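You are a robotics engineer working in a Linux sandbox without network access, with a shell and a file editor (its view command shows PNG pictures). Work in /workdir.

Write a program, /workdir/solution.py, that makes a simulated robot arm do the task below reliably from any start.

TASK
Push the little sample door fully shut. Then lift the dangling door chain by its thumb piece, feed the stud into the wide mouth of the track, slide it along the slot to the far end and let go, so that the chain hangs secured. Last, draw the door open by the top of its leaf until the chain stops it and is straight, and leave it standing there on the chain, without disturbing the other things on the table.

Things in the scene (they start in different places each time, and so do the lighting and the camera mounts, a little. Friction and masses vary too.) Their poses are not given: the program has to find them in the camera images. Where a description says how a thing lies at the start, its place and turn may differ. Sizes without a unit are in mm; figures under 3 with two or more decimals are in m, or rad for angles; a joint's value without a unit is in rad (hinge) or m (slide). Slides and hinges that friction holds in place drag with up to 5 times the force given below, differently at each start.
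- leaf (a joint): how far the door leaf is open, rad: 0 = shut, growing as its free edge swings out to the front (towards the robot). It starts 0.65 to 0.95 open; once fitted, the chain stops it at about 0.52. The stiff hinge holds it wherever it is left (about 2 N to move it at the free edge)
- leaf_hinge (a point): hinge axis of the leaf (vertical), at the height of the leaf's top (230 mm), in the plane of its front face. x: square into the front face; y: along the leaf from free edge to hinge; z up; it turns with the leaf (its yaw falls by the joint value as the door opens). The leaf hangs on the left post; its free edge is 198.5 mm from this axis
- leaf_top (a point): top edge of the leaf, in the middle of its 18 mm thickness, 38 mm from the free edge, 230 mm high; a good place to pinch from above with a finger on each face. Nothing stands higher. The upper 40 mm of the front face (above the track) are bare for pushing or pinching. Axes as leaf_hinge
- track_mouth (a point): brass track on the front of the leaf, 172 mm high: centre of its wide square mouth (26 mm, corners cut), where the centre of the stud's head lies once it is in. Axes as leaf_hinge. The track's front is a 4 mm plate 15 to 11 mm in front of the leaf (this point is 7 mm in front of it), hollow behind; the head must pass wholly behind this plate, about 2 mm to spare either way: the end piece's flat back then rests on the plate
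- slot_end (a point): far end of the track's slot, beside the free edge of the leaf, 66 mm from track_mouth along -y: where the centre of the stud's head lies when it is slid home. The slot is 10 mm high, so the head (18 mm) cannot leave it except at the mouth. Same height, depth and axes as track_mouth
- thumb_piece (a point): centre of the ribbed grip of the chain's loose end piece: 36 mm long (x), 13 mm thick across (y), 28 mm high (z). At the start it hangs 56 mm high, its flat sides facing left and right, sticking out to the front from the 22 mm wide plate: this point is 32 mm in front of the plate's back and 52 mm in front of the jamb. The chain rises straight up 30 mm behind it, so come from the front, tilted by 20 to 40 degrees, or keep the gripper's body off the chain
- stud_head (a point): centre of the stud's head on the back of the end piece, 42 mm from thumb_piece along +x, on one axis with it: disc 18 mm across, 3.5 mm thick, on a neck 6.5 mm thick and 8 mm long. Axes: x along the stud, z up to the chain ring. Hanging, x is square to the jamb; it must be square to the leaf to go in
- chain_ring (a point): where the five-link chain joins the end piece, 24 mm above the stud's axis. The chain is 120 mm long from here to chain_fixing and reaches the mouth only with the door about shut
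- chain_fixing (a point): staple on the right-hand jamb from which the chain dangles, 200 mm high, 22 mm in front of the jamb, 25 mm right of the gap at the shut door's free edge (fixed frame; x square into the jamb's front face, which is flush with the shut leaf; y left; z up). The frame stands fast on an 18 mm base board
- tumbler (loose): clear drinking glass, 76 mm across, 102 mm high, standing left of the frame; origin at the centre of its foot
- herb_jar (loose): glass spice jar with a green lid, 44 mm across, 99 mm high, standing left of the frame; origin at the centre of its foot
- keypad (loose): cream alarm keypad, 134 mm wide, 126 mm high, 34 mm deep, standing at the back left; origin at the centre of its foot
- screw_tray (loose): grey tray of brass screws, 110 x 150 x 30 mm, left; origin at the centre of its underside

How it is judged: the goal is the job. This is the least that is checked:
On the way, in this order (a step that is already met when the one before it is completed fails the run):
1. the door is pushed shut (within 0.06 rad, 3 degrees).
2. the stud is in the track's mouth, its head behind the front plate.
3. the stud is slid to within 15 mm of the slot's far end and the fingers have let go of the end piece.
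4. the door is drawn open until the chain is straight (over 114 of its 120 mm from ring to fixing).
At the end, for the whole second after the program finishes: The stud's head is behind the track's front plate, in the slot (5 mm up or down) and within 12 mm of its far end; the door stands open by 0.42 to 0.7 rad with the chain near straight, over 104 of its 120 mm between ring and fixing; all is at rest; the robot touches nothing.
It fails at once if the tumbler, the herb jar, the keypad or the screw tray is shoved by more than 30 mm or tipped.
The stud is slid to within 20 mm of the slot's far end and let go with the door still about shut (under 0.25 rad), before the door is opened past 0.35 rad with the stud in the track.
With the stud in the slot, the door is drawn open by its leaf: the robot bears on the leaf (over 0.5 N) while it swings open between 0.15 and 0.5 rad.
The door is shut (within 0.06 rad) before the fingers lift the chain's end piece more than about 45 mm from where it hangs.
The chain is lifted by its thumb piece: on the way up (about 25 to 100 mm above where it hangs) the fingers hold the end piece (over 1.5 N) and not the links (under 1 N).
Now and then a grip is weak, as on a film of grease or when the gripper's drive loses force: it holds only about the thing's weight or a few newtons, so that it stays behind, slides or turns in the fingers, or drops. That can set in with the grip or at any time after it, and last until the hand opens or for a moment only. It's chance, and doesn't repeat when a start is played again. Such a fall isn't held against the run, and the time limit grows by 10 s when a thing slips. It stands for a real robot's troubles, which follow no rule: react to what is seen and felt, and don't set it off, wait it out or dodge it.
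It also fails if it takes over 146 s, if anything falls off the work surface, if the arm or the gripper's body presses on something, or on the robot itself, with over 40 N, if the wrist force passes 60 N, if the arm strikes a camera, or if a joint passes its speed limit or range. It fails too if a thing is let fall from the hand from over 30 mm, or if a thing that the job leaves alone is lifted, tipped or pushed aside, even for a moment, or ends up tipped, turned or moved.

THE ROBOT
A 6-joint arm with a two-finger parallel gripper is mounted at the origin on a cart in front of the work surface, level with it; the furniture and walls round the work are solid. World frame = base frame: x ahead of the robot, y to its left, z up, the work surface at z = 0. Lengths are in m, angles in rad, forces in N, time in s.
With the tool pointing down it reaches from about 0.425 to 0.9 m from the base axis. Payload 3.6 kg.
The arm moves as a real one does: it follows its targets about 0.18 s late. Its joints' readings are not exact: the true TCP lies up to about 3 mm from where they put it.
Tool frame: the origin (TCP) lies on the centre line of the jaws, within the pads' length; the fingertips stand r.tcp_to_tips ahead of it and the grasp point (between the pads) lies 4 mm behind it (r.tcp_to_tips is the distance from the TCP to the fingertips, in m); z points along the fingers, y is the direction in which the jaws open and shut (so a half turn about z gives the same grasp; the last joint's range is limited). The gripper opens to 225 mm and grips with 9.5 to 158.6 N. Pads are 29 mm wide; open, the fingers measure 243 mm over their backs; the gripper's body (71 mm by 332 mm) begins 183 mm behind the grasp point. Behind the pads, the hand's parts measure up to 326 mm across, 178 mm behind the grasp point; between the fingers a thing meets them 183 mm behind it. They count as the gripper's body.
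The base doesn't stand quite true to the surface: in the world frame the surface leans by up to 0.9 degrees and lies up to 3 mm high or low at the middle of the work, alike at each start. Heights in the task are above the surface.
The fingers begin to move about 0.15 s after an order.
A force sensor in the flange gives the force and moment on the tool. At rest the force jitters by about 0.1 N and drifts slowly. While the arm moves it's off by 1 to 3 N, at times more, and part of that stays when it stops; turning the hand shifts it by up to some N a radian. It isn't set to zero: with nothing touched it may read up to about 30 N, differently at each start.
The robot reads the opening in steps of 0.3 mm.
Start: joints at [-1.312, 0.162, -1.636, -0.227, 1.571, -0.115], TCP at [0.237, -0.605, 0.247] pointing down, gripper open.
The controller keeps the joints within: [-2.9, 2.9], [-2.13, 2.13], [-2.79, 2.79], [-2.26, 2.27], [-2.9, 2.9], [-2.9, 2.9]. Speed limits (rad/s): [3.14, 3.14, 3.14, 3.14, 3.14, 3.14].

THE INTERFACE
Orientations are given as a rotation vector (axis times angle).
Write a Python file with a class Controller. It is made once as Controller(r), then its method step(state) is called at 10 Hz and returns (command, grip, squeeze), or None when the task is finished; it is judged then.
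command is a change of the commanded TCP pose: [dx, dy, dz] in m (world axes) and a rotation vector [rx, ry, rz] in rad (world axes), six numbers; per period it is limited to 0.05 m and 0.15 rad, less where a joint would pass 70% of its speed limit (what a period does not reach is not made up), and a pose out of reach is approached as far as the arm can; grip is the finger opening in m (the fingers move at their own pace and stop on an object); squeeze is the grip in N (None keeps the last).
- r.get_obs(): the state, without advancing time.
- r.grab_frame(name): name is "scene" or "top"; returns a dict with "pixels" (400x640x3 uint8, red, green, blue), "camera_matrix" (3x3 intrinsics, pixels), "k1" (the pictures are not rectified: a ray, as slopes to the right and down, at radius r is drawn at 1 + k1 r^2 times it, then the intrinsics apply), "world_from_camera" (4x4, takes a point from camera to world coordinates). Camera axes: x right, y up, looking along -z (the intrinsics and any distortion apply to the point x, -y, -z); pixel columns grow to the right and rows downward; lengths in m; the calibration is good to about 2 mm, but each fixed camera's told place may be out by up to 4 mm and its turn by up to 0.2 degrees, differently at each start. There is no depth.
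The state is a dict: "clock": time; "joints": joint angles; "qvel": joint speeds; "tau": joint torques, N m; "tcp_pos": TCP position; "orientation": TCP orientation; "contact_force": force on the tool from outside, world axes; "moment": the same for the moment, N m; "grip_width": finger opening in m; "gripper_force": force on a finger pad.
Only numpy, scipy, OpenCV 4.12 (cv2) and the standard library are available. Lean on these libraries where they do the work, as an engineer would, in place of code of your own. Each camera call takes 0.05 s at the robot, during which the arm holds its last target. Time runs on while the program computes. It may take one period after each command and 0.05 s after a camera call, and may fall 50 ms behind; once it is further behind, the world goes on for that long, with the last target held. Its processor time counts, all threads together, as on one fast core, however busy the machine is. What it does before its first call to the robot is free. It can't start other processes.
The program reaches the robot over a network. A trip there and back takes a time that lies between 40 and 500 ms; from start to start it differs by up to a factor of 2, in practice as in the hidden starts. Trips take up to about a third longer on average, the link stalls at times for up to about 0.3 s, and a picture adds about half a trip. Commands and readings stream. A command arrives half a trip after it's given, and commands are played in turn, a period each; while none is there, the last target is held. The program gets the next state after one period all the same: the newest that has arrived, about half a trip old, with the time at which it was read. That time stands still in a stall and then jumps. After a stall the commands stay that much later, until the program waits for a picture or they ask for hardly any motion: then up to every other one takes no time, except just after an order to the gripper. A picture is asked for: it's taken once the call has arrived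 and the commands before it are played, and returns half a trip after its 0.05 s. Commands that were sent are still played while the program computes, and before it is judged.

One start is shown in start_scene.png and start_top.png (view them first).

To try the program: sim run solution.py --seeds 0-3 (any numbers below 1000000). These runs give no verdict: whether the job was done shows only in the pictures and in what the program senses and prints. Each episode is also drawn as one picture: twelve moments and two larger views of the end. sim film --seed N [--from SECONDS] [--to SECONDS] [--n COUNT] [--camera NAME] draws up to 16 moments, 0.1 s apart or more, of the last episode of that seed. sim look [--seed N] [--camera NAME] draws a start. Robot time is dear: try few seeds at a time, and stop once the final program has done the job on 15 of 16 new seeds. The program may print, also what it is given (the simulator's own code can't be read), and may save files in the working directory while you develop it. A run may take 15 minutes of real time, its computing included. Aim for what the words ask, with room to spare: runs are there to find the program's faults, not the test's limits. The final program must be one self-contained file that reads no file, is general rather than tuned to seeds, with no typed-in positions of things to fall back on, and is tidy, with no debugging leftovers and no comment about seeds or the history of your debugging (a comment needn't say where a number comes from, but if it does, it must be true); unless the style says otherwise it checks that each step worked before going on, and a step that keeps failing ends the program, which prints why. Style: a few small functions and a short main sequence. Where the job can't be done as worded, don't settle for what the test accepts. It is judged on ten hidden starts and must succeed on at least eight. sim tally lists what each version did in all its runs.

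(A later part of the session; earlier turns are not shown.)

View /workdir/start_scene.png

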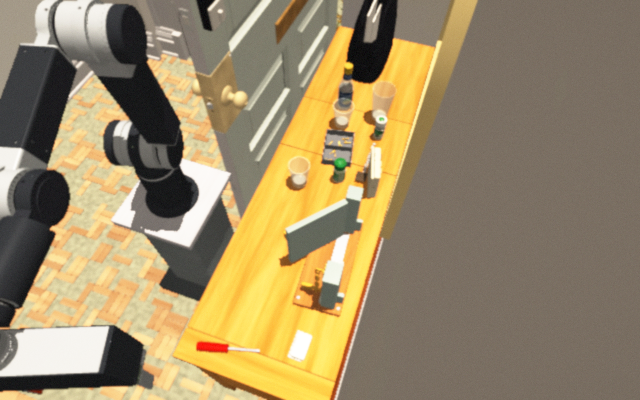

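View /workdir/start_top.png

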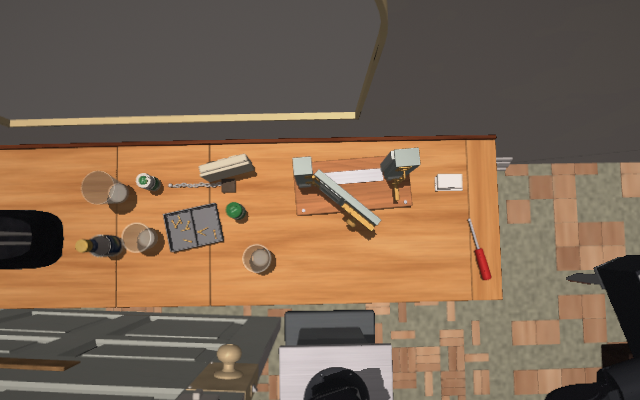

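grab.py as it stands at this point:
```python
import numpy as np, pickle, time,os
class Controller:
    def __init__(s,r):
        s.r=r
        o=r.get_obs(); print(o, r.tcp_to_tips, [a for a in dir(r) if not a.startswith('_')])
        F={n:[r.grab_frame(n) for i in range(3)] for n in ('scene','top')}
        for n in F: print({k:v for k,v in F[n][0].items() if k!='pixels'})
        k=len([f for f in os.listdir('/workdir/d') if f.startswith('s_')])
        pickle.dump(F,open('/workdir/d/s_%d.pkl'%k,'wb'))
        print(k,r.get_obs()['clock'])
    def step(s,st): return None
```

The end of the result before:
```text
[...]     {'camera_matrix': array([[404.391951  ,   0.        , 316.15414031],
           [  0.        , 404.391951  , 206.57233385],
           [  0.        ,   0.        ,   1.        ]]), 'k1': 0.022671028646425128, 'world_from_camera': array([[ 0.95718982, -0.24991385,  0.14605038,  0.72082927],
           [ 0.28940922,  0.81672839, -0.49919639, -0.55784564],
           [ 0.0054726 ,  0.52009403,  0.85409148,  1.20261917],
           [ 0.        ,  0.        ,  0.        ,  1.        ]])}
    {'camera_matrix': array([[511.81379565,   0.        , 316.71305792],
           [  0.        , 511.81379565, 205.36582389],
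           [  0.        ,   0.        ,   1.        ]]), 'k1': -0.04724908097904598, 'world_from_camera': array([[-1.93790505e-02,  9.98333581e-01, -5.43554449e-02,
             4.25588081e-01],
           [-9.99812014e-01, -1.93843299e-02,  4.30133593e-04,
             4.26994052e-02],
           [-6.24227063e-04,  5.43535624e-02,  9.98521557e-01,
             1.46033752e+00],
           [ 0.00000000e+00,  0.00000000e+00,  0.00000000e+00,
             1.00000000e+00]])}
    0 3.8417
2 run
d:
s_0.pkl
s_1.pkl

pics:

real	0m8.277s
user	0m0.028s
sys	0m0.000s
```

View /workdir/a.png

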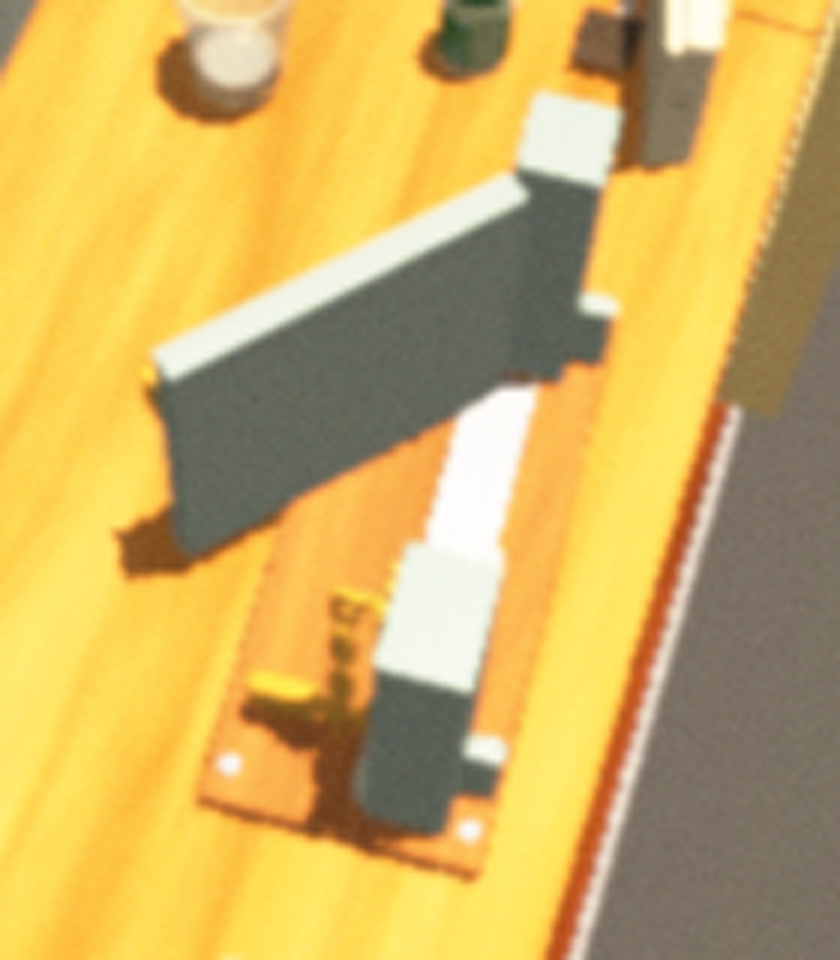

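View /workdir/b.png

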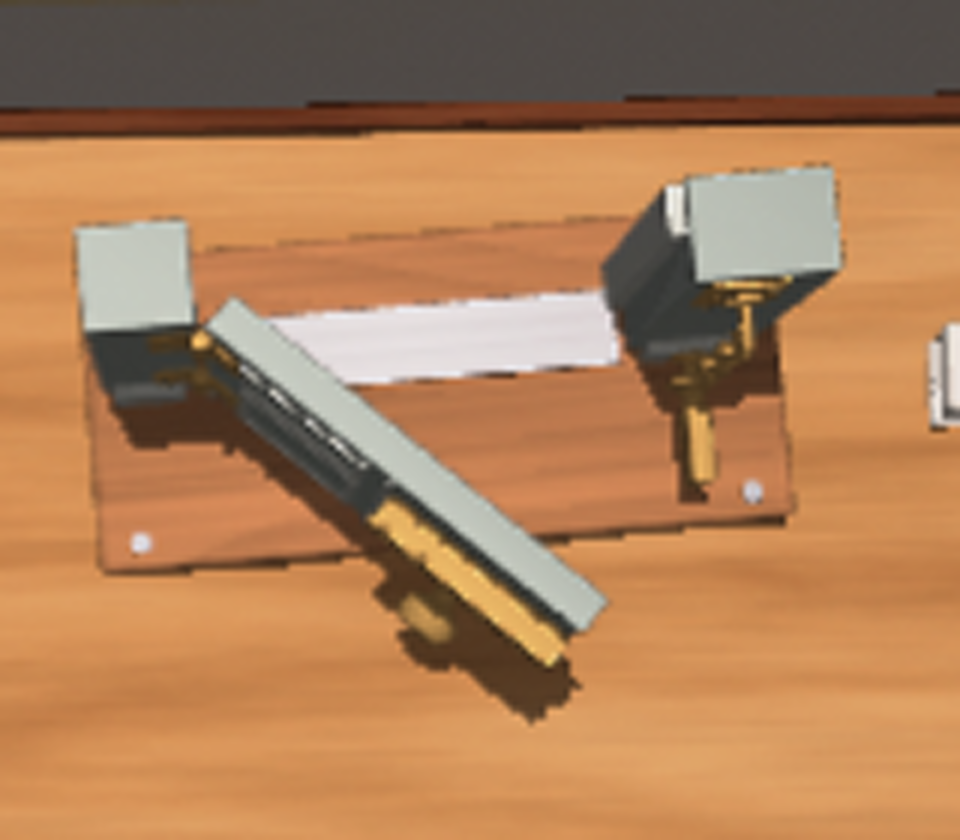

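```bash
cd /workdir; cat > grab.py <<'E'
import numpy as np, pickle
class Controller:
    def __init__(s,r):
        o=r.get_obs()
        F={n:[r.grab_frame(n) for i in range(2)] for n in ('scene','top')}
        k='%.3f'%o['contact_force'][0]
        pickle.dump(F,open('/workdir/d/s_%s.pkl'%k,'wb'))
        print(k,r.get_obs()['clock'])
    def step(s,st): return None
E
sim run grab.py --seeds 2-11 | grep -v -e peaks -e printed; sim look --seed 3; sim look --seed 3 --camera foo; sim film --seed 3; ls pics
cat > m.py <<'E'
import cv2,pickle,glob,numpy as np
for n,sl in (('top',np.s_[90:290,230:490]),('scene',np.s_[150:350,200:460])):
    I=[cv2.resize(pickle.load(open(f,'rb'))[n][0]['pixels'][sl][...,::-1],None,fx=2,fy=2,interpolation=cv2.INTER_CUBIC) for f in sorted(glob.glob('d/s_*'))][:12]
    cv2.imwrite(n+'.png',np.vstack([np.hstack(I[i:i+4]) for i in (0,4,8)]))
E
python3 m.py
```

View /workdir/top.png

View /workdir/scene.png

```text
seed 2: ran (4.12 s)
    -0.511 2.6
seed 3: ran (3.39 s)
    6.230 1.9333
seed 4: ran (3.65 s)
    -15.478 2.1833
seed 5: ran (3.44 s)
    3.060 1.9667
seed 6: ran (4.02 s)
    -6.939 2.5167
seed 7: ran (3.19 s)
    3.691 1.7583
seed 8: ran (3.82 s)
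    -0.254 2.2
seed 9: ran (3.78 s)
    -6.891 2.2833
seed 10: ran (3.79 s)
    4.409 2.3083
seed 11: ran (3.19 s)
    -10.321 1.7583
10 run
picture: /workdir/pics/look_1.png
picture: /workdir/pics/part_0_3.png
look_1.png
part_0_3.png
refused: cameras: scene, top
```

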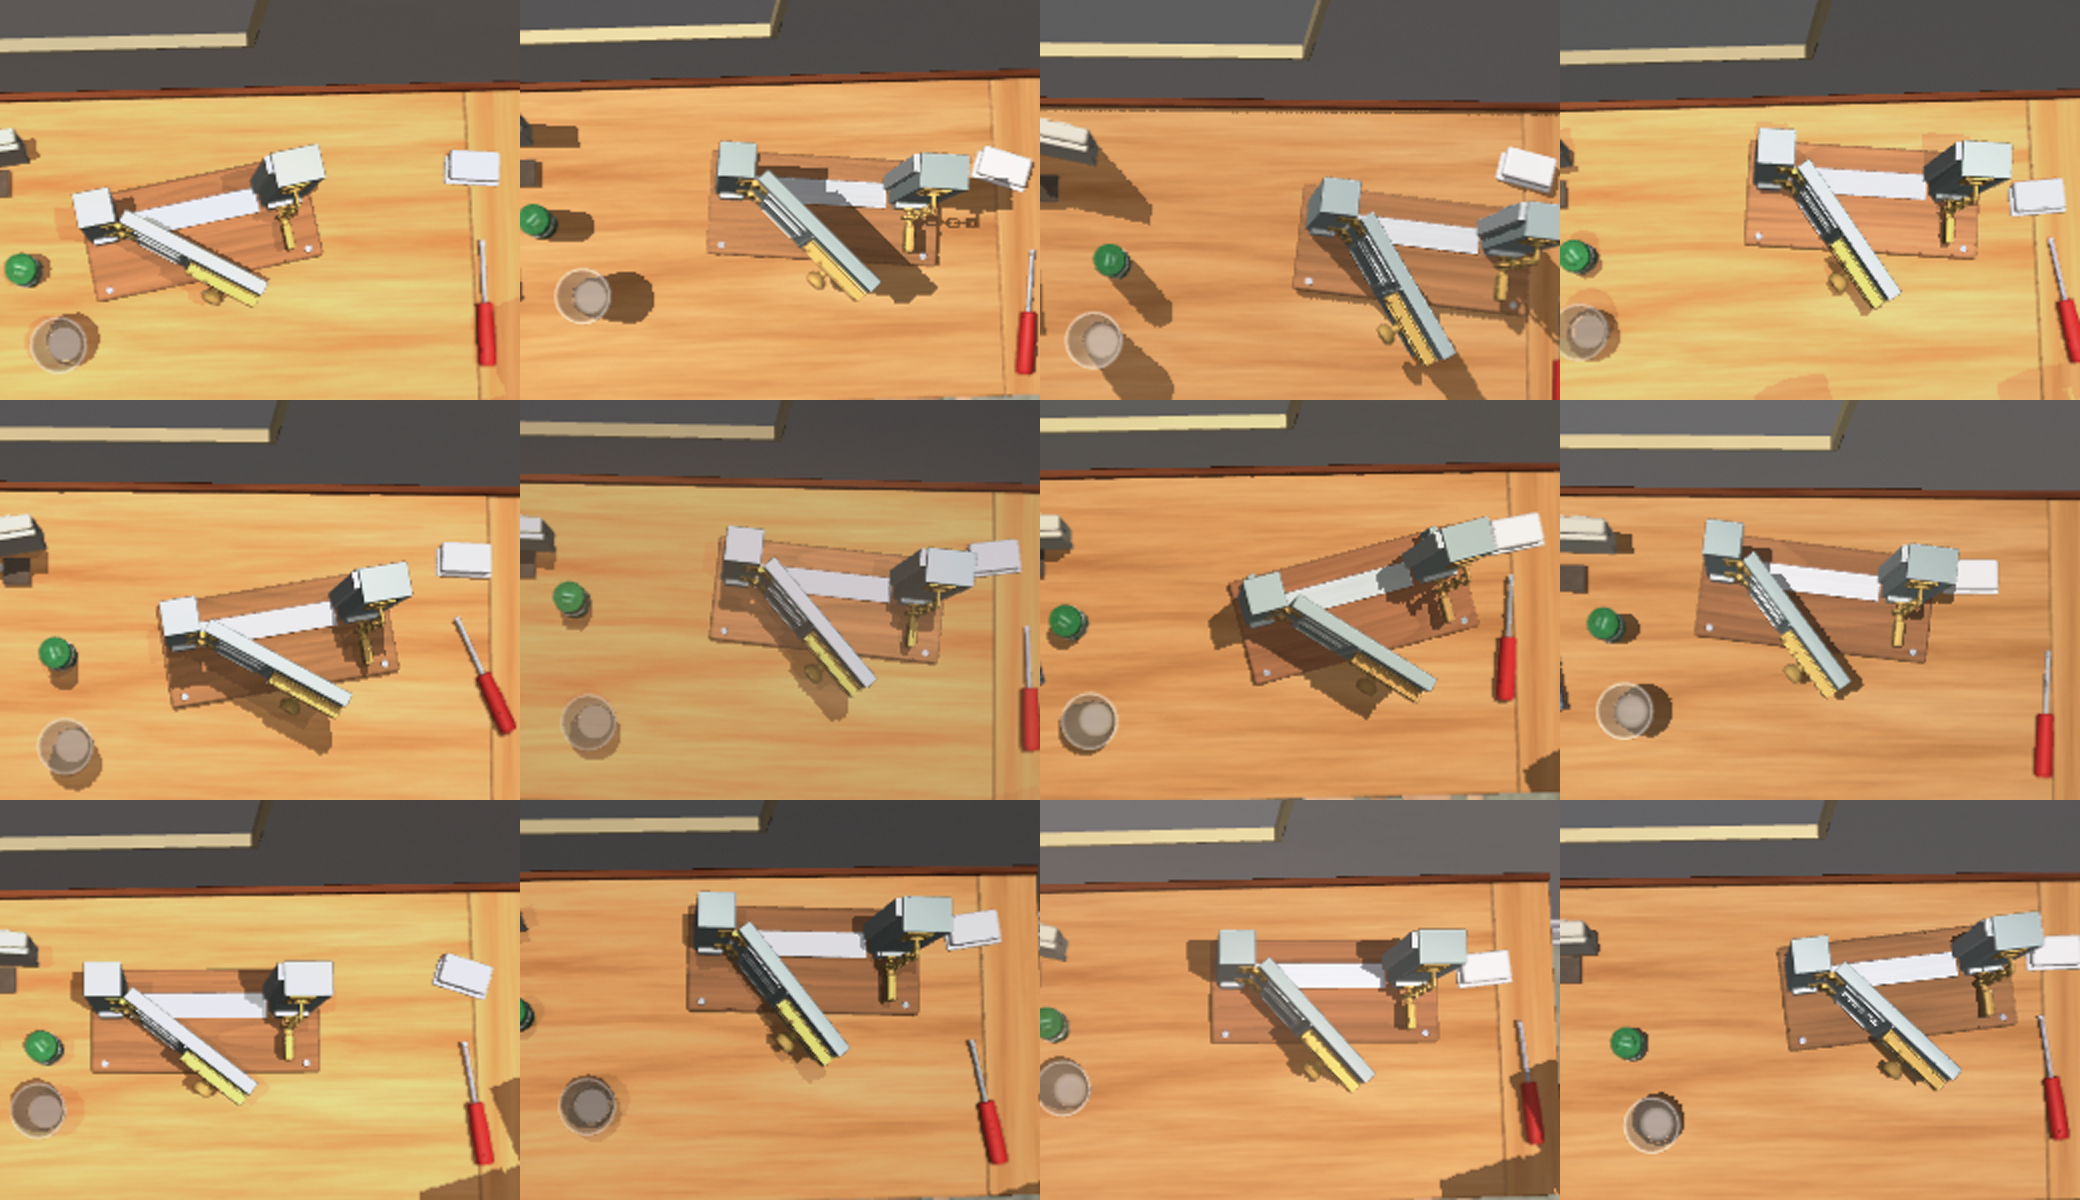

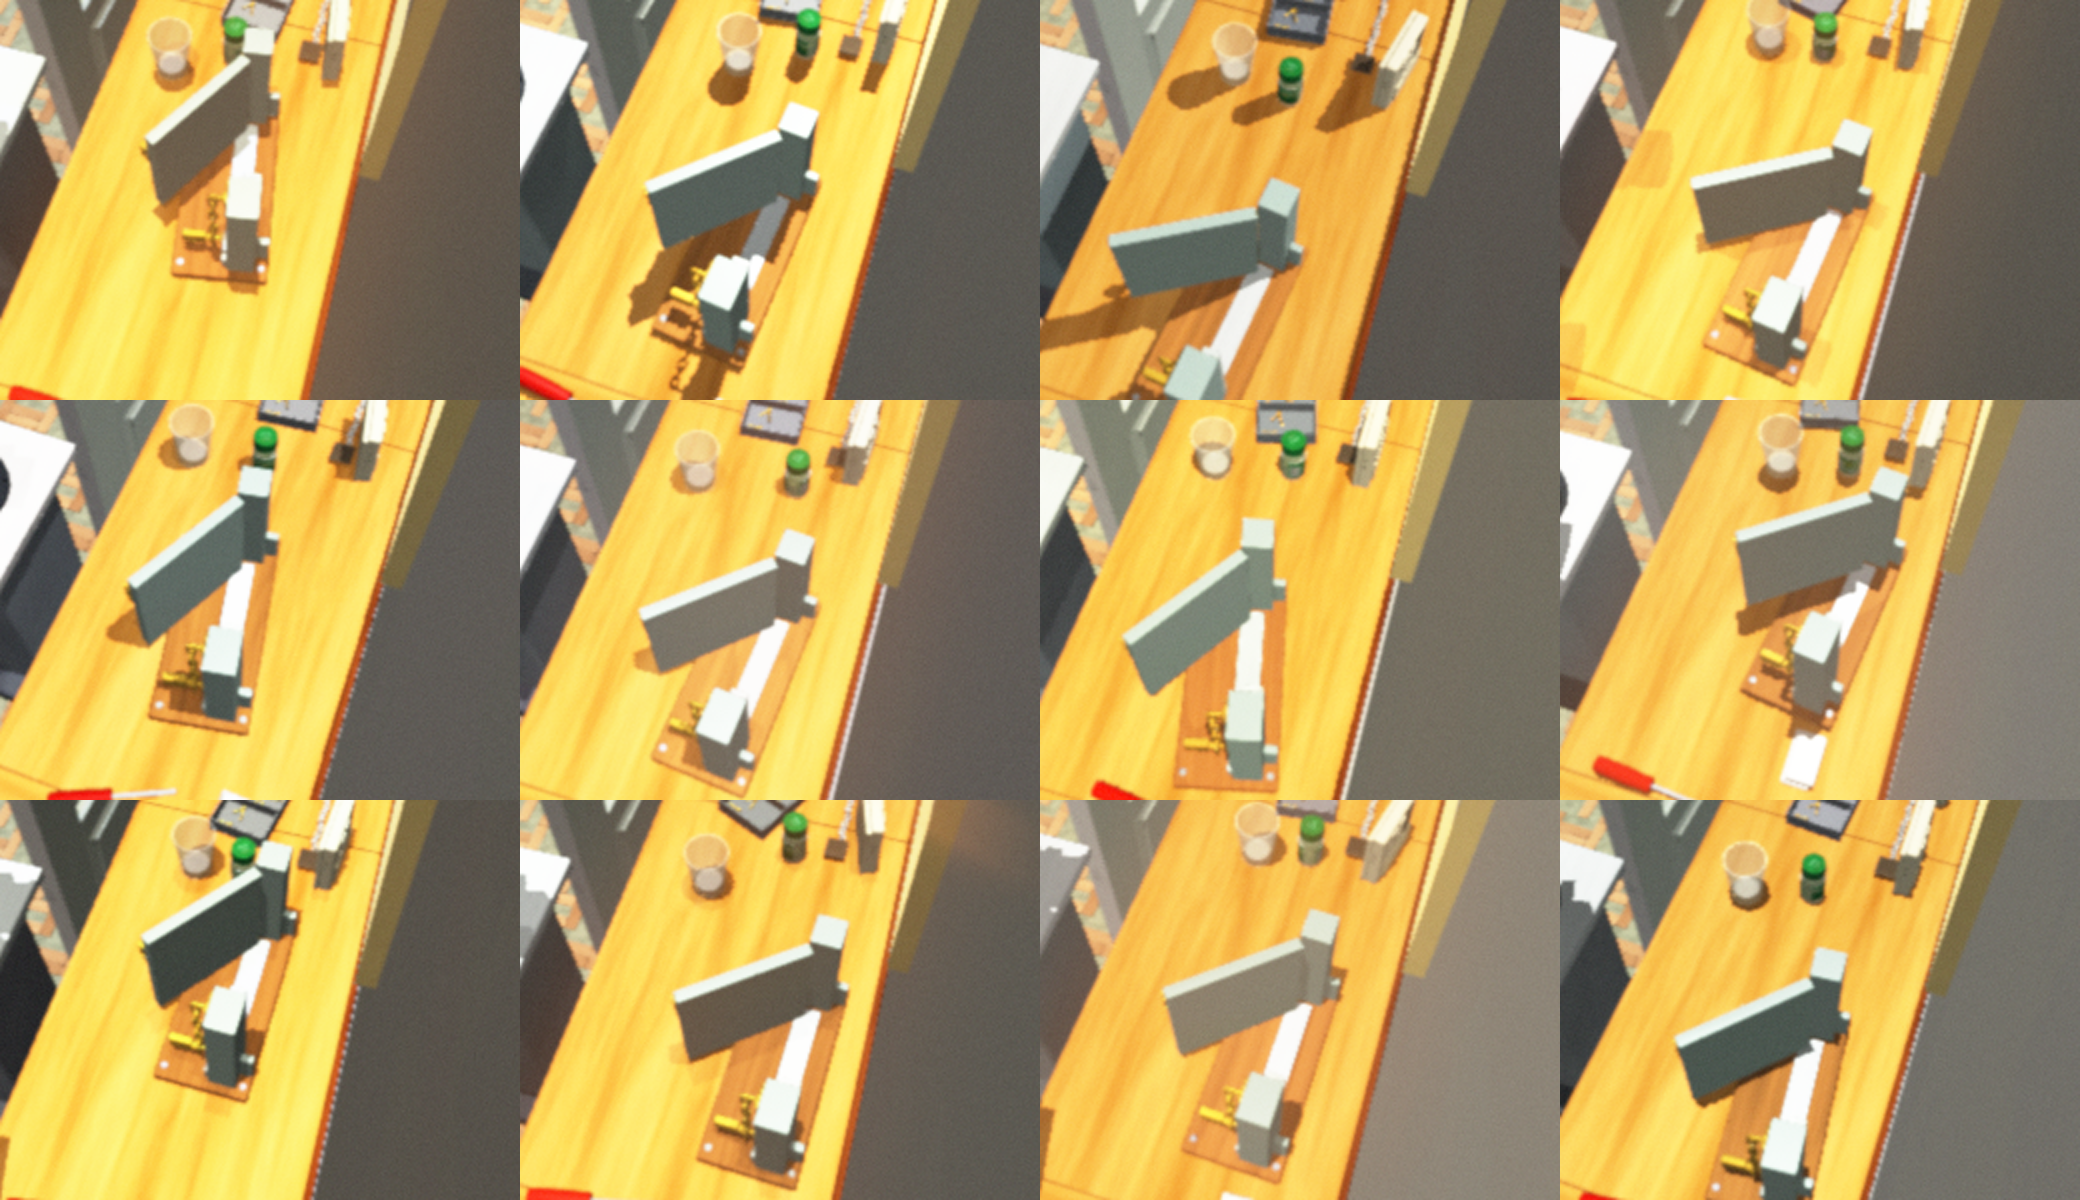

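View /workdir/pics/look_1.png

View /workdir/pics/part_0_3.png

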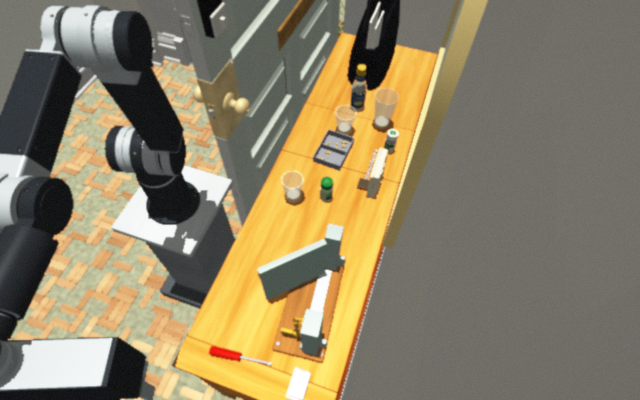

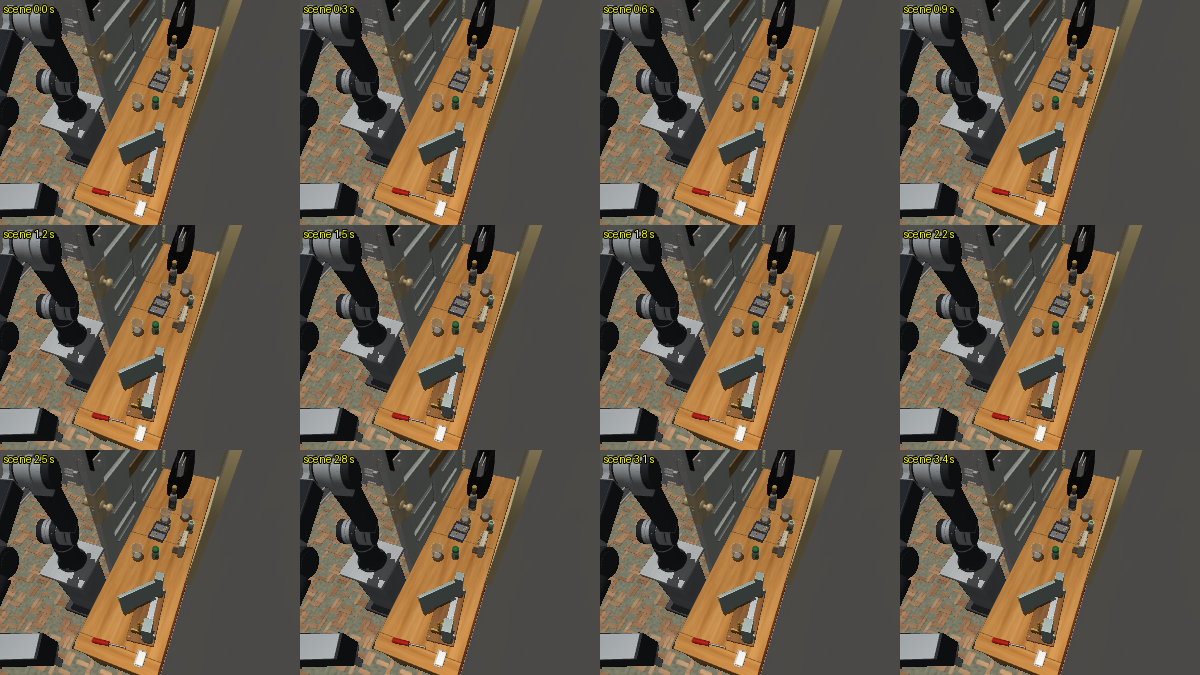

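```bash
cd /workdir; cat > u.py <<'E'
import cv2,pickle,glob,numpy as np
def proj(f,P):
    T=f['world_from_camera'];K=f['camera_matrix']
    c=(np.asarray(P,float)-T[:3,3])@T[:3,:3]
    s=np.stack([c[...,0],-c[...,1]],-1)/-c[...,2:]
    s=s*(1+f['k1']*(s**2).sum(-1,keepdims=True))
    return s*[K[0,0],K[1,1]]+K[:2,2]
def rect(f,z,x0=.3,x1=.9,y0=-.45,y1=.25,res=.001):
    X,Y=np.meshgrid(np.arange(x1,x0,-res),np.arange(y1,y0,-res),indexing='ij')
    uv=proj(f,np.stack([X,Y,0*X+z],-1)).astype('f4')
    return cv2.remap(f['pixels'],uv[...,0],uv[...,1],cv2.INTER_CUBIC)
S=[pickle.load(open(f,'rb')) for f in sorted(glob.glob('d/s_*'))]
E
python3 -c "
from u import *
R=[np.hstack([rect(S[i]['top'][0],.23),rect(S[i]['scene'][0],.23),rect(S[i]['top'][0],.0)]) for i in (1,8)]
cv2.imwrite('a.png',np.vstack(R)[...,::-1])"
```

View /workdir/a.png

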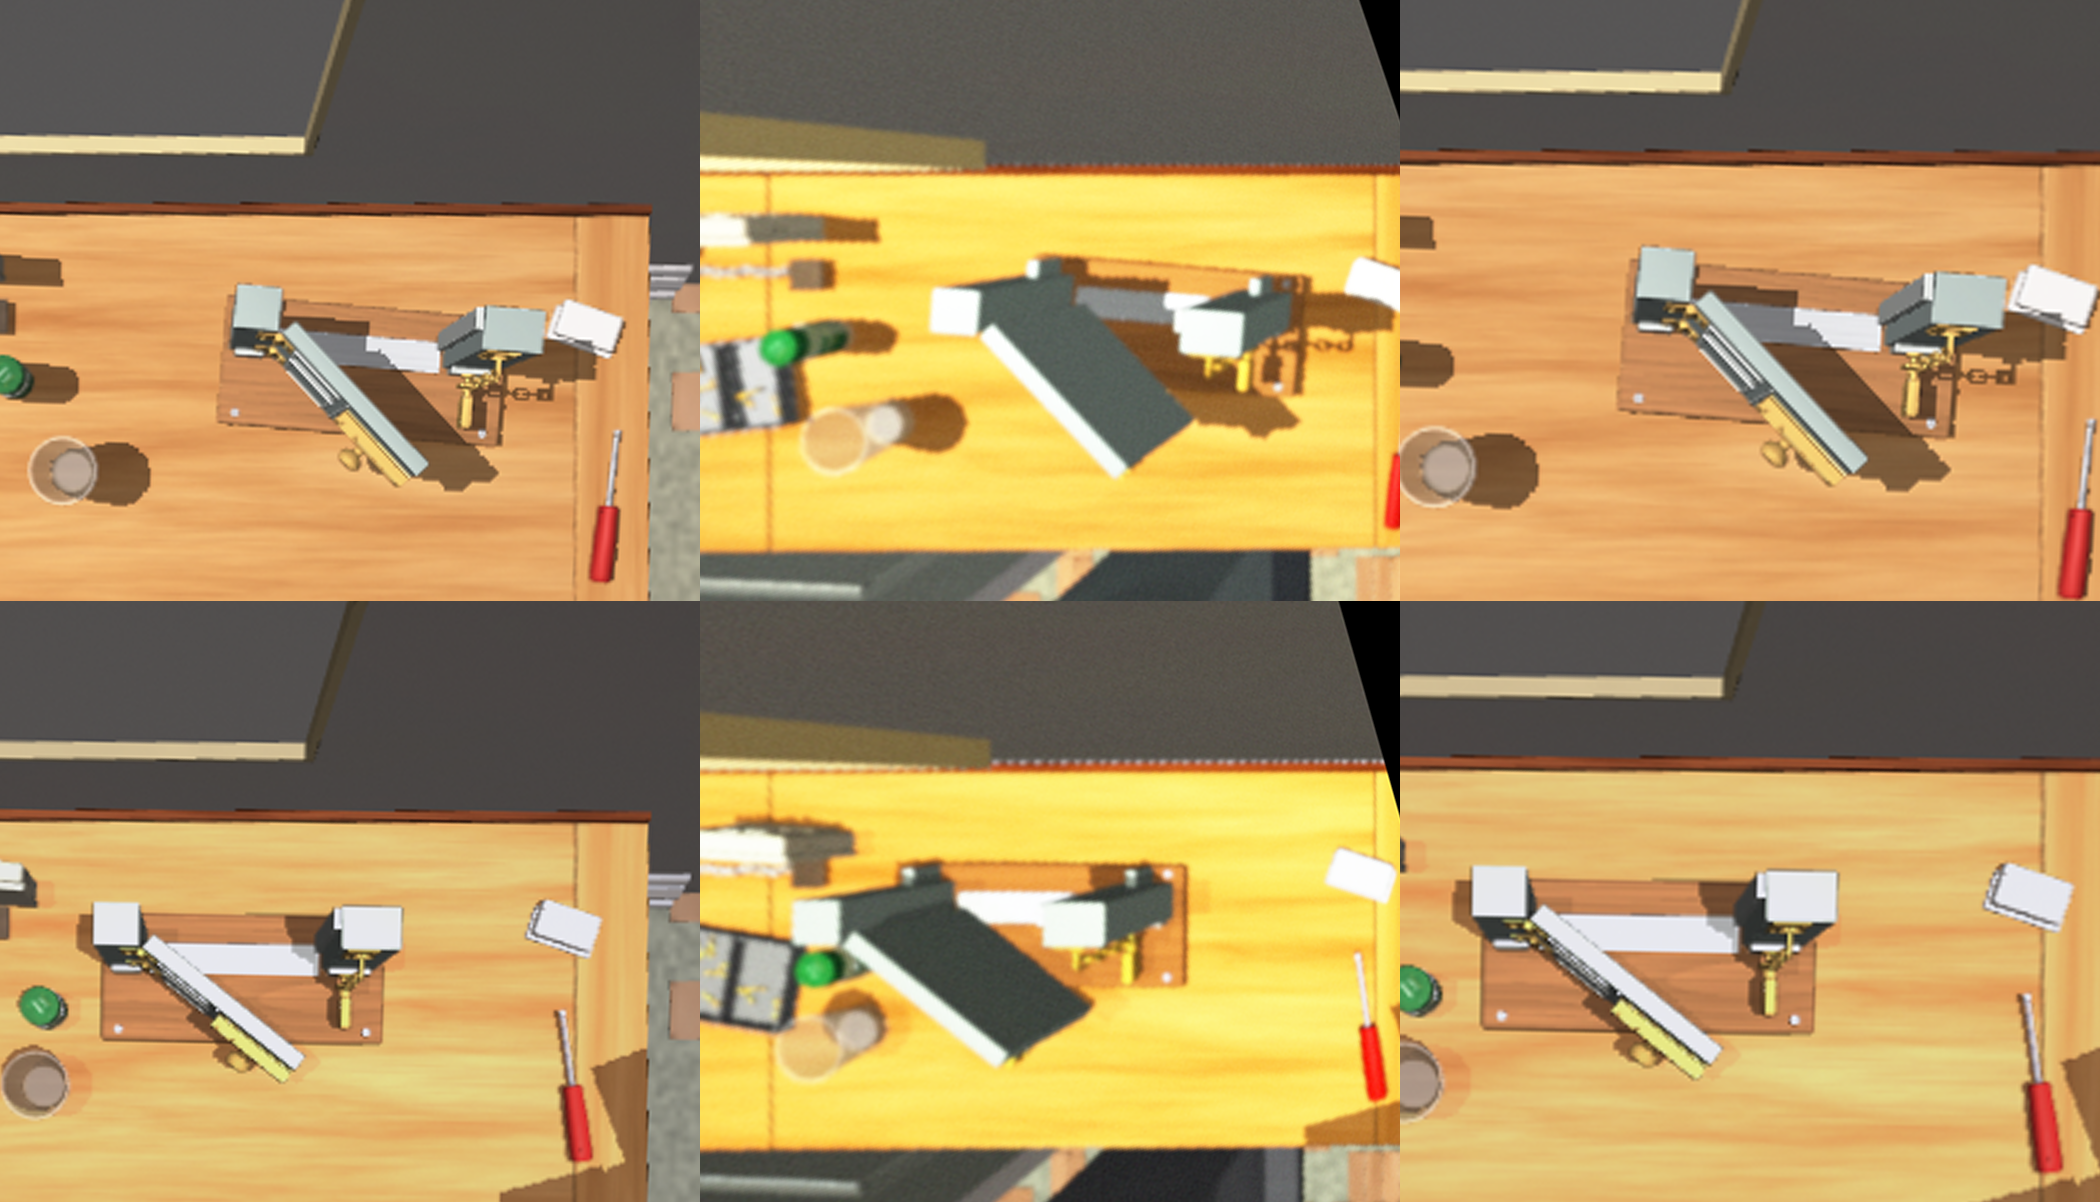

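```bash
cd /workdir; cat > fit.py <<'E'
from u import *
from scipy.optimize import minimize
from scipy.ndimage import map_coordinates
import time
def R2(a): return np.array([[np.cos(a),-np.sin(a)],[np.sin(a),np.cos(a)]])
POST=(0,.042,.002,.047);JAMB=(0,.042,-.262,-.202);LEAF=(0,.018,-.1985,-.0015)
def rim(b,d,n=12):
    x0,x1,y0,y1=b;t=np.linspace(.12,.88,n)
    xs=x0+t*(x1-x0);ys=y0+t*(y1-y0)
    return np.vstack([np.c_[xs,0*t+y0-d],np.c_[xs,0*t+y1+d],np.c_[0*t+x0-d,ys],np.c_[0*t+x1+d,ys]])
def pts(p,d,B):
    F=np.vstack([rim(B[0],d),rim(B[1],d)])@R2(p[2]).T;L=rim(B[2],d,24)@R2(p[2]-p[3]).T
    P=np.vstack([F,L])+p[:2];return np.c_[P,np.full(len(P),.23)]
def samp(f,P):
    uv=proj(f,P);return map_coordinates(f['b'],[uv[:,1],uv[:,0]],order=1)
def cost(p,fs,B=(POST,JAMB,LEAF),d=.002):
    return -sum(np.mean(samp(f,pts(p,-d,B))-samp(f,pts(p,d,B))) for f in fs)
def coarse(fs):
    res=.003
    M=np.minimum(*[np.clip((rect(f,.23,res=res).min(-1).astype('f4')-110)/50,0,1) for f in fs])
    best=(-1,)
    for yaw in np.arange(-.45,.46,.04):
      for a in np.arange(.6,1.01,.05):
        T=np.zeros((170,150),'f4')
        for b,an in ((POST,yaw),(JAMB,yaw),(LEAF,yaw-a)):
            c=np.array([[b[0],b[2]],[b[1],b[2]],[b[1],b[3]],[b[0],b[3]]])@R2(an).T
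            cv2.fillConvexPoly(T,np.round(np.c_[40-c[:,1]/res,70-c[:,0]/res]).astype('i4'),1)
        Q=cv2.filter2D(M,-1,T/T.sum(),anchor=(40,70),borderType=0);_,v,_,l=cv2.minMaxLoc(Q)
        if v>best[0]:best=(v,.9-l[1]*res,.25-l[0]*res,yaw,a)
    return best
if __name__=='__main__':
  out=[]
  for s in S:
    fs=[s['top'][0],s['scene'][0]]
    for f in fs:f['b']=cv2.GaussianBlur(f['pixels'].min(-1).astype('f4'),(0,0),.6)
    t=time.time();b=coarse(fs);p=np.array(b[1:]);o=[]
    for f in fs:
        r=minimize(cost,p,args=([f],),method='Nelder-Mead',options=dict(initial_simplex=np.vstack([p,p+np.diag([.004,.004,.02,.03])]),xatol=1e-4,fatol=1e-2))
        o.append(r.x)
    print(round(b[0],2),o[0].round(4),((o[1]-o[0])*1e3).round(1),round(time.time()-t,2));out.append(o)
  np.save('fits.npy',out)
  def avg(z,leaf,cam=0):
    A=0
    for s,o in zip(S,out):
        p=o[cam];X,Y=np.meshgrid(np.arange(.06,-.09,-.00025),np.arange(.07,-.28,-.00025),indexing='ij')
        P=np.stack([X,Y],-1)@R2(p[2]-leaf*p[3]).T+p[:2]
        f=s[['top','scene'][cam]][0];uv=proj(f,np.dstack([P,0*X+z])).astype('f4')
        A=A+cv2.remap(f['pixels'],uv[...,0],uv[...,1],cv2.INTER_CUBIC)/len(S)
    A=A.astype('u1')
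    for y in range(0,1400,40):A[:8+8*(y%200==80),y]=255;A[236:244,y]=(255,0,0)
    for x in range(0,600,40):A[x,:12]=255;A[x,276:284]=(255,0,0)
    return A
  cv2.imwrite('a.png',np.vstack([avg(.23,0),avg(.188,1),avg(.07,0)])[...,::-1])
E
python3 fit.py
```

View /workdir/a.png

```text
0.81 [0.5287 0.1101 0.1788 0.6858] [ 4.9 -0.2  3.6  1.4] 0.77
0.81 [ 0.5696 -0.0309 -0.086   0.736 ] [-4.4  2.9  3.2 -2.5] 0.74
0.83 [ 0.5437 -0.1244 -0.109   0.9366] [ 0.5 -0.7  2.6 -1.4] 0.78
0.88 [ 0.6058 -0.0379 -0.0922  0.9138] [ 0.5 -2.2  7.8  3.3] 0.77
0.7 [0.5132 0.0276 0.1725 0.6629] [-8.2  1.8  6.5 -1.3] 0.79
0.87 [ 0.5873 -0.044  -0.0851  0.7758] [ 0.3  2.   0.6 -1.5] 0.75
0.74 [ 0.5229 -0.0499  0.2434  0.8219] [ 5.3 -5.2  0.  -3.4] 0.74
0.76 [ 0.6108  0.0531 -0.1151  0.8171] [-5.8  4.2  0.2  2.8] 0.7
0.9 [ 0.5556  0.1099 -0.0139  0.6656] [ 1.2 -1.2  6.6  2.2] 0.74
0.85 [ 0.6252 -0.0261 -0.0309  0.8951] [-2.8  0.2 -1.8 -2.3] 0.75
0.85 [ 0.5875 -0.0273 -0.024   0.8482] [0.4 2.8 5.2 1.1] 0.73
0.86 [ 0.579  -0.0741  0.1031  0.877 ] [ 0.2  1.   0.9 -4.4] 0.71
```

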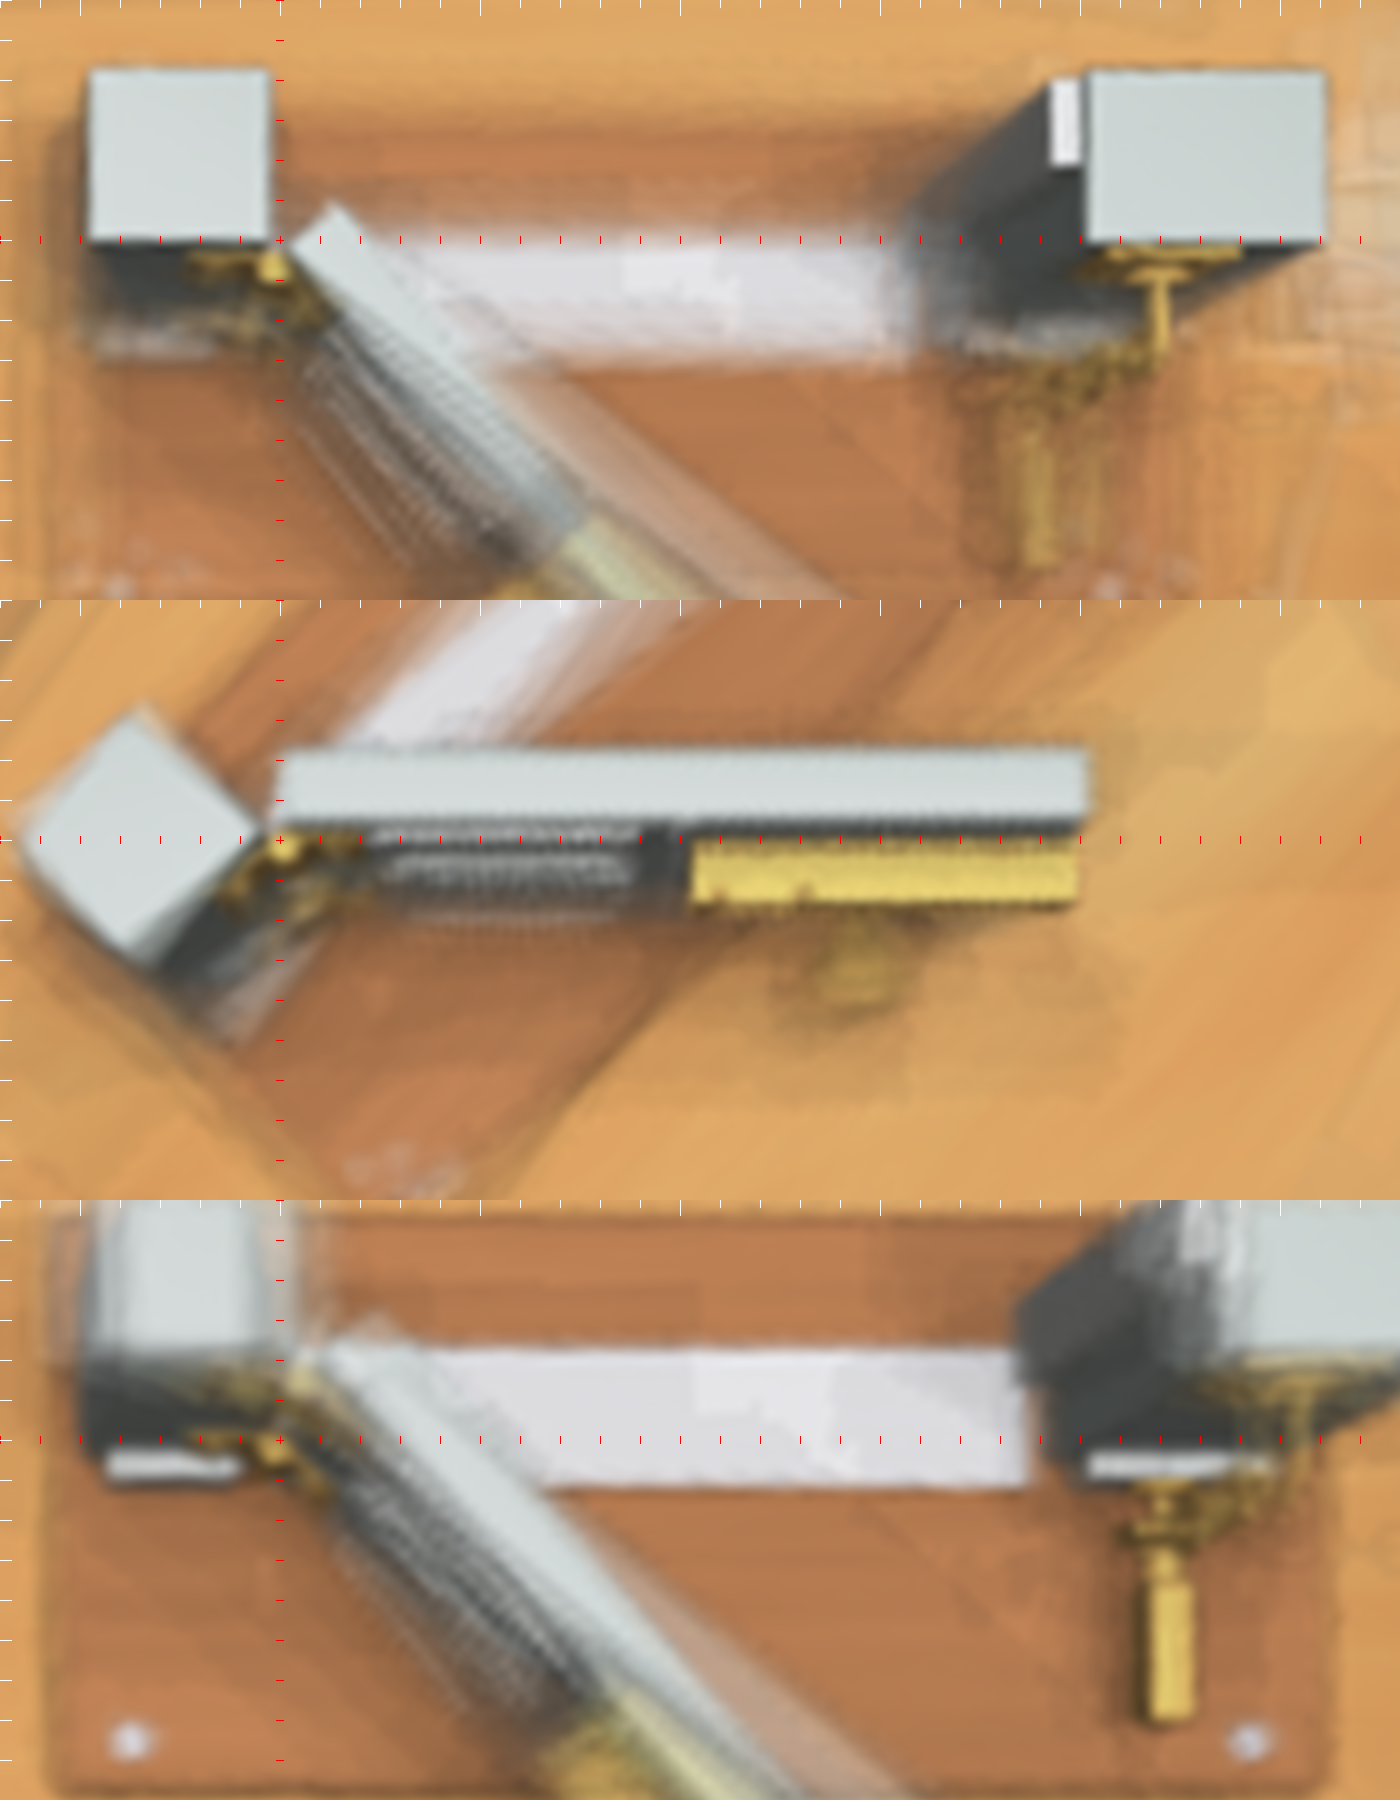

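```bash
cd /workdir; python3 - <<'E'
from u import *
from fit import R2
out=np.load('fits.npy');R=[]
for z in (.08,.10,.12,.14):
    A=0
    for s,o in zip(S,out):
        p=o[0];X,Y=np.meshgrid(np.arange(.02,-.07,-.00025),np.arange(-.1,-.22,-.00025),indexing='ij')
        P=np.stack([X,Y],-1)@R2(p[2]-p[3]).T+p[:2]
        f=s['top'][0];uv=proj(f,np.dstack([P,0*X+z])).astype('f4')
        A=A+cv2.remap(f['pixels'],uv[...,0],uv[...,1],cv2.INTER_CUBIC)/len(S)
    R.append(A.astype('u1'))
cv2.imwrite('a.png',np.hstack(R)[...,::-1])
E
cat > head.py <<'E'
import cv2
import numpy as np
from scipy.ndimage import map_coordinates
from scipy.optimize import minimize
from scipy.spatial.transform import Rotation as Rot
import pickle
TOP=.23
POST=(0,.043,.002,.047);JAMB=(0,.043,-.2615,-.2015);LEAF=(0,.018,-.1985,-.0015)
E
python3 - <<'E'
import re
u=open('/workdir/u.py').read();f=open('/workdir/fit.py').read()
s=open('/workdir/head.py').read()+u[u.index('def proj'):u.index('S=[')]+f[f.index('def R2'):f.index('if __name')]
s+='''
def tool(yaw,tilt): return Rot.from_euler('z',yaw)*Rot.from_euler('y',-tilt)*Rot.from_euler('x',np.pi)
class Controller:
    def __init__(s,r):
        s.r=r;s.st=r.get_obs();s.p=s.st['tcp_pos'].copy();s.R=Rot.from_rotvec(s.st['orientation']);s.g=.11;s.q=9.5;s.log=[];s.tag='';s.job=s.main()
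    def step(s,st):
        s.st=st;c=next(s.job,None)
        s.log.append(dict(st,cmd=s.p.copy(),tag=s.tag,g=s.g))
        if c is None:
            pickle.dump(s.log,open('/workdir/d/exp.pkl','wb'));return None
        return c,s.g,s.q
    def to(s,p,R=None):
        R=s.R if R is None else R
        c=np.r_[p-s.p,(R*s.R.inv()).as_rotvec()];s.p=np.array(p);s.R=R;return c
    def move(s,p,R=None,v=.2):
        R=s.R if R is None else R
        p0,R0=s.p,s.R;w=(R*R0.inv()).as_rotvec()
        n=int(max(np.linalg.norm(p-p0)/v,np.linalg.norm(w)/.6)*10)+3
        for i in range(1,n+1):
            t=(1-np.cos(np.pi*i/n))/2
            yield s.to(p0+t*(p-p0),Rot.from_rotvec(t*w)*R0)
    def wait(s,n):
        for i in range(n): yield np.zeros(6)
    def main(s):
        fs=[s.r.grab_frame(n) for n in ('top','scene')]
        for f in fs:f['b']=cv2.GaussianBlur(f['pixels'].min(-1).astype('f4'),(0,0),.6)
        p=np.array(coarse(fs)[1:])
        p=np.mean([minimize(cost,p,args=([f],),method='Nelder-Mead',options=dict(initial_simplex=np.vstack([p,p+np.diag([.004,.004,.02,.03])]),xatol=1e-4,fatol=1e-2)).x for f in fs],0)
        print(p)
        W=lambda x,y,z,a=0:np.r_[R2(p[2]-a)@[x,y]+p[:2],z]
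        R=tool(p[2],.42)
        s.tag='go';yield from s.move(W(0,-.217,.3),R);yield from s.wait(8)
        yield from s.move(W(.005,-.217,.222),R,.1);yield from s.wait(8)
        s.tag='probe';s.g=.03;yield from s.wait(18)
        s.tag='back';yield from s.move(W(.005,-.212,.222),R,.01);yield from s.wait(10)
        s.g=.12;yield from s.wait(10)
        s.tag='up';yield from s.move(W(0,-.217,.3),R,.1);s.g=0
        a=p[3]
        yield from s.move(W(-.04,-.16,.3,a),tool(p[2],0.1));yield from s.wait(8)
        yield from s.move(W(-.04,-.16,.22,a));yield from s.wait(8)
        s.tag='push';F0=s.st['contact_force']
        yield from s.move(W(-.02,-.16,.22,a),v=.05)
        for b in np.arange(a,.08,-.03): yield s.to(W(-.02,-.16,.22,b))
        yield from s.wait(8);s.tag='creep'
        for i in range(80):
            yield s.to(s.p+np.r_[R2(p[2])@[.0005,0],0])
            if np.linalg.norm(s.st['contact_force']-F0)>18:break
        yield from s.wait(8);s.tag='off'
        yield from s.move(W(-.06,-.16,.22))
        s.P=p;s.tag='kin'
        yield from s.move(W(-.06,-.16,.3),R);yield from s.wait(5)
        for P,t,y in (([.45,-.1,.3],.42,0),([.43,-.1,.3],.42,.3),([.45,-.2,.3],.2,1.3)):
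            yield from s.move(np.array(P),tool(y,t));yield from s.wait(8)
            print(s.st['tcp_pos']-s.p,s.st['joints'])
'''
open('/workdir/exp.py','w').write(s)
E
sim run exp.py --seeds 0
python3 - <<'E'
import pickle,numpy as np
np.set_printoptions(precision=1,suppress=True,linewidth=200)
L=pickle.load(open('/workdir/d/exp.pkl','rb'));F0=L[0]['contact_force']
for i,l in enumerate(L):
    if l['tag'] in('probe','back','push','creep','off') or i%5==0:print(l['tag'],'%.2f'%l['clock'],l['cmd']*1e3,(l['tcp_pos']-l['cmd'])*1e3,l['contact_force']-F0,'%.1f %.1f'%(l['grip_width']*1e3,l['gripper_force']),np.degrees(l['joints']).round(0))
E
```

View /workdir/a.png

```text
seed 0: stopped at 25.80 s: the force at the wrist passed 60 N (25.8 s, 0.8 s of it while the program computed)
  peaks (forces smoothed over 0.04 s; joint_speed as a share of its limit): {'wrist_N': 60.45, 'joint_speed': 0.27}
  printed:
    [ 0.60788906  0.05524568 -0.1150614   0.81847921]
seed 0 drawn, picture: /workdir/pics/film_13_0.png
1 run
Traceback (most recent call last):
  File "<stdin>", line 3, in <module>
FileNotFoundError: [Errno 2] No such file or directory: '/workdir/d/exp.pkl'
```

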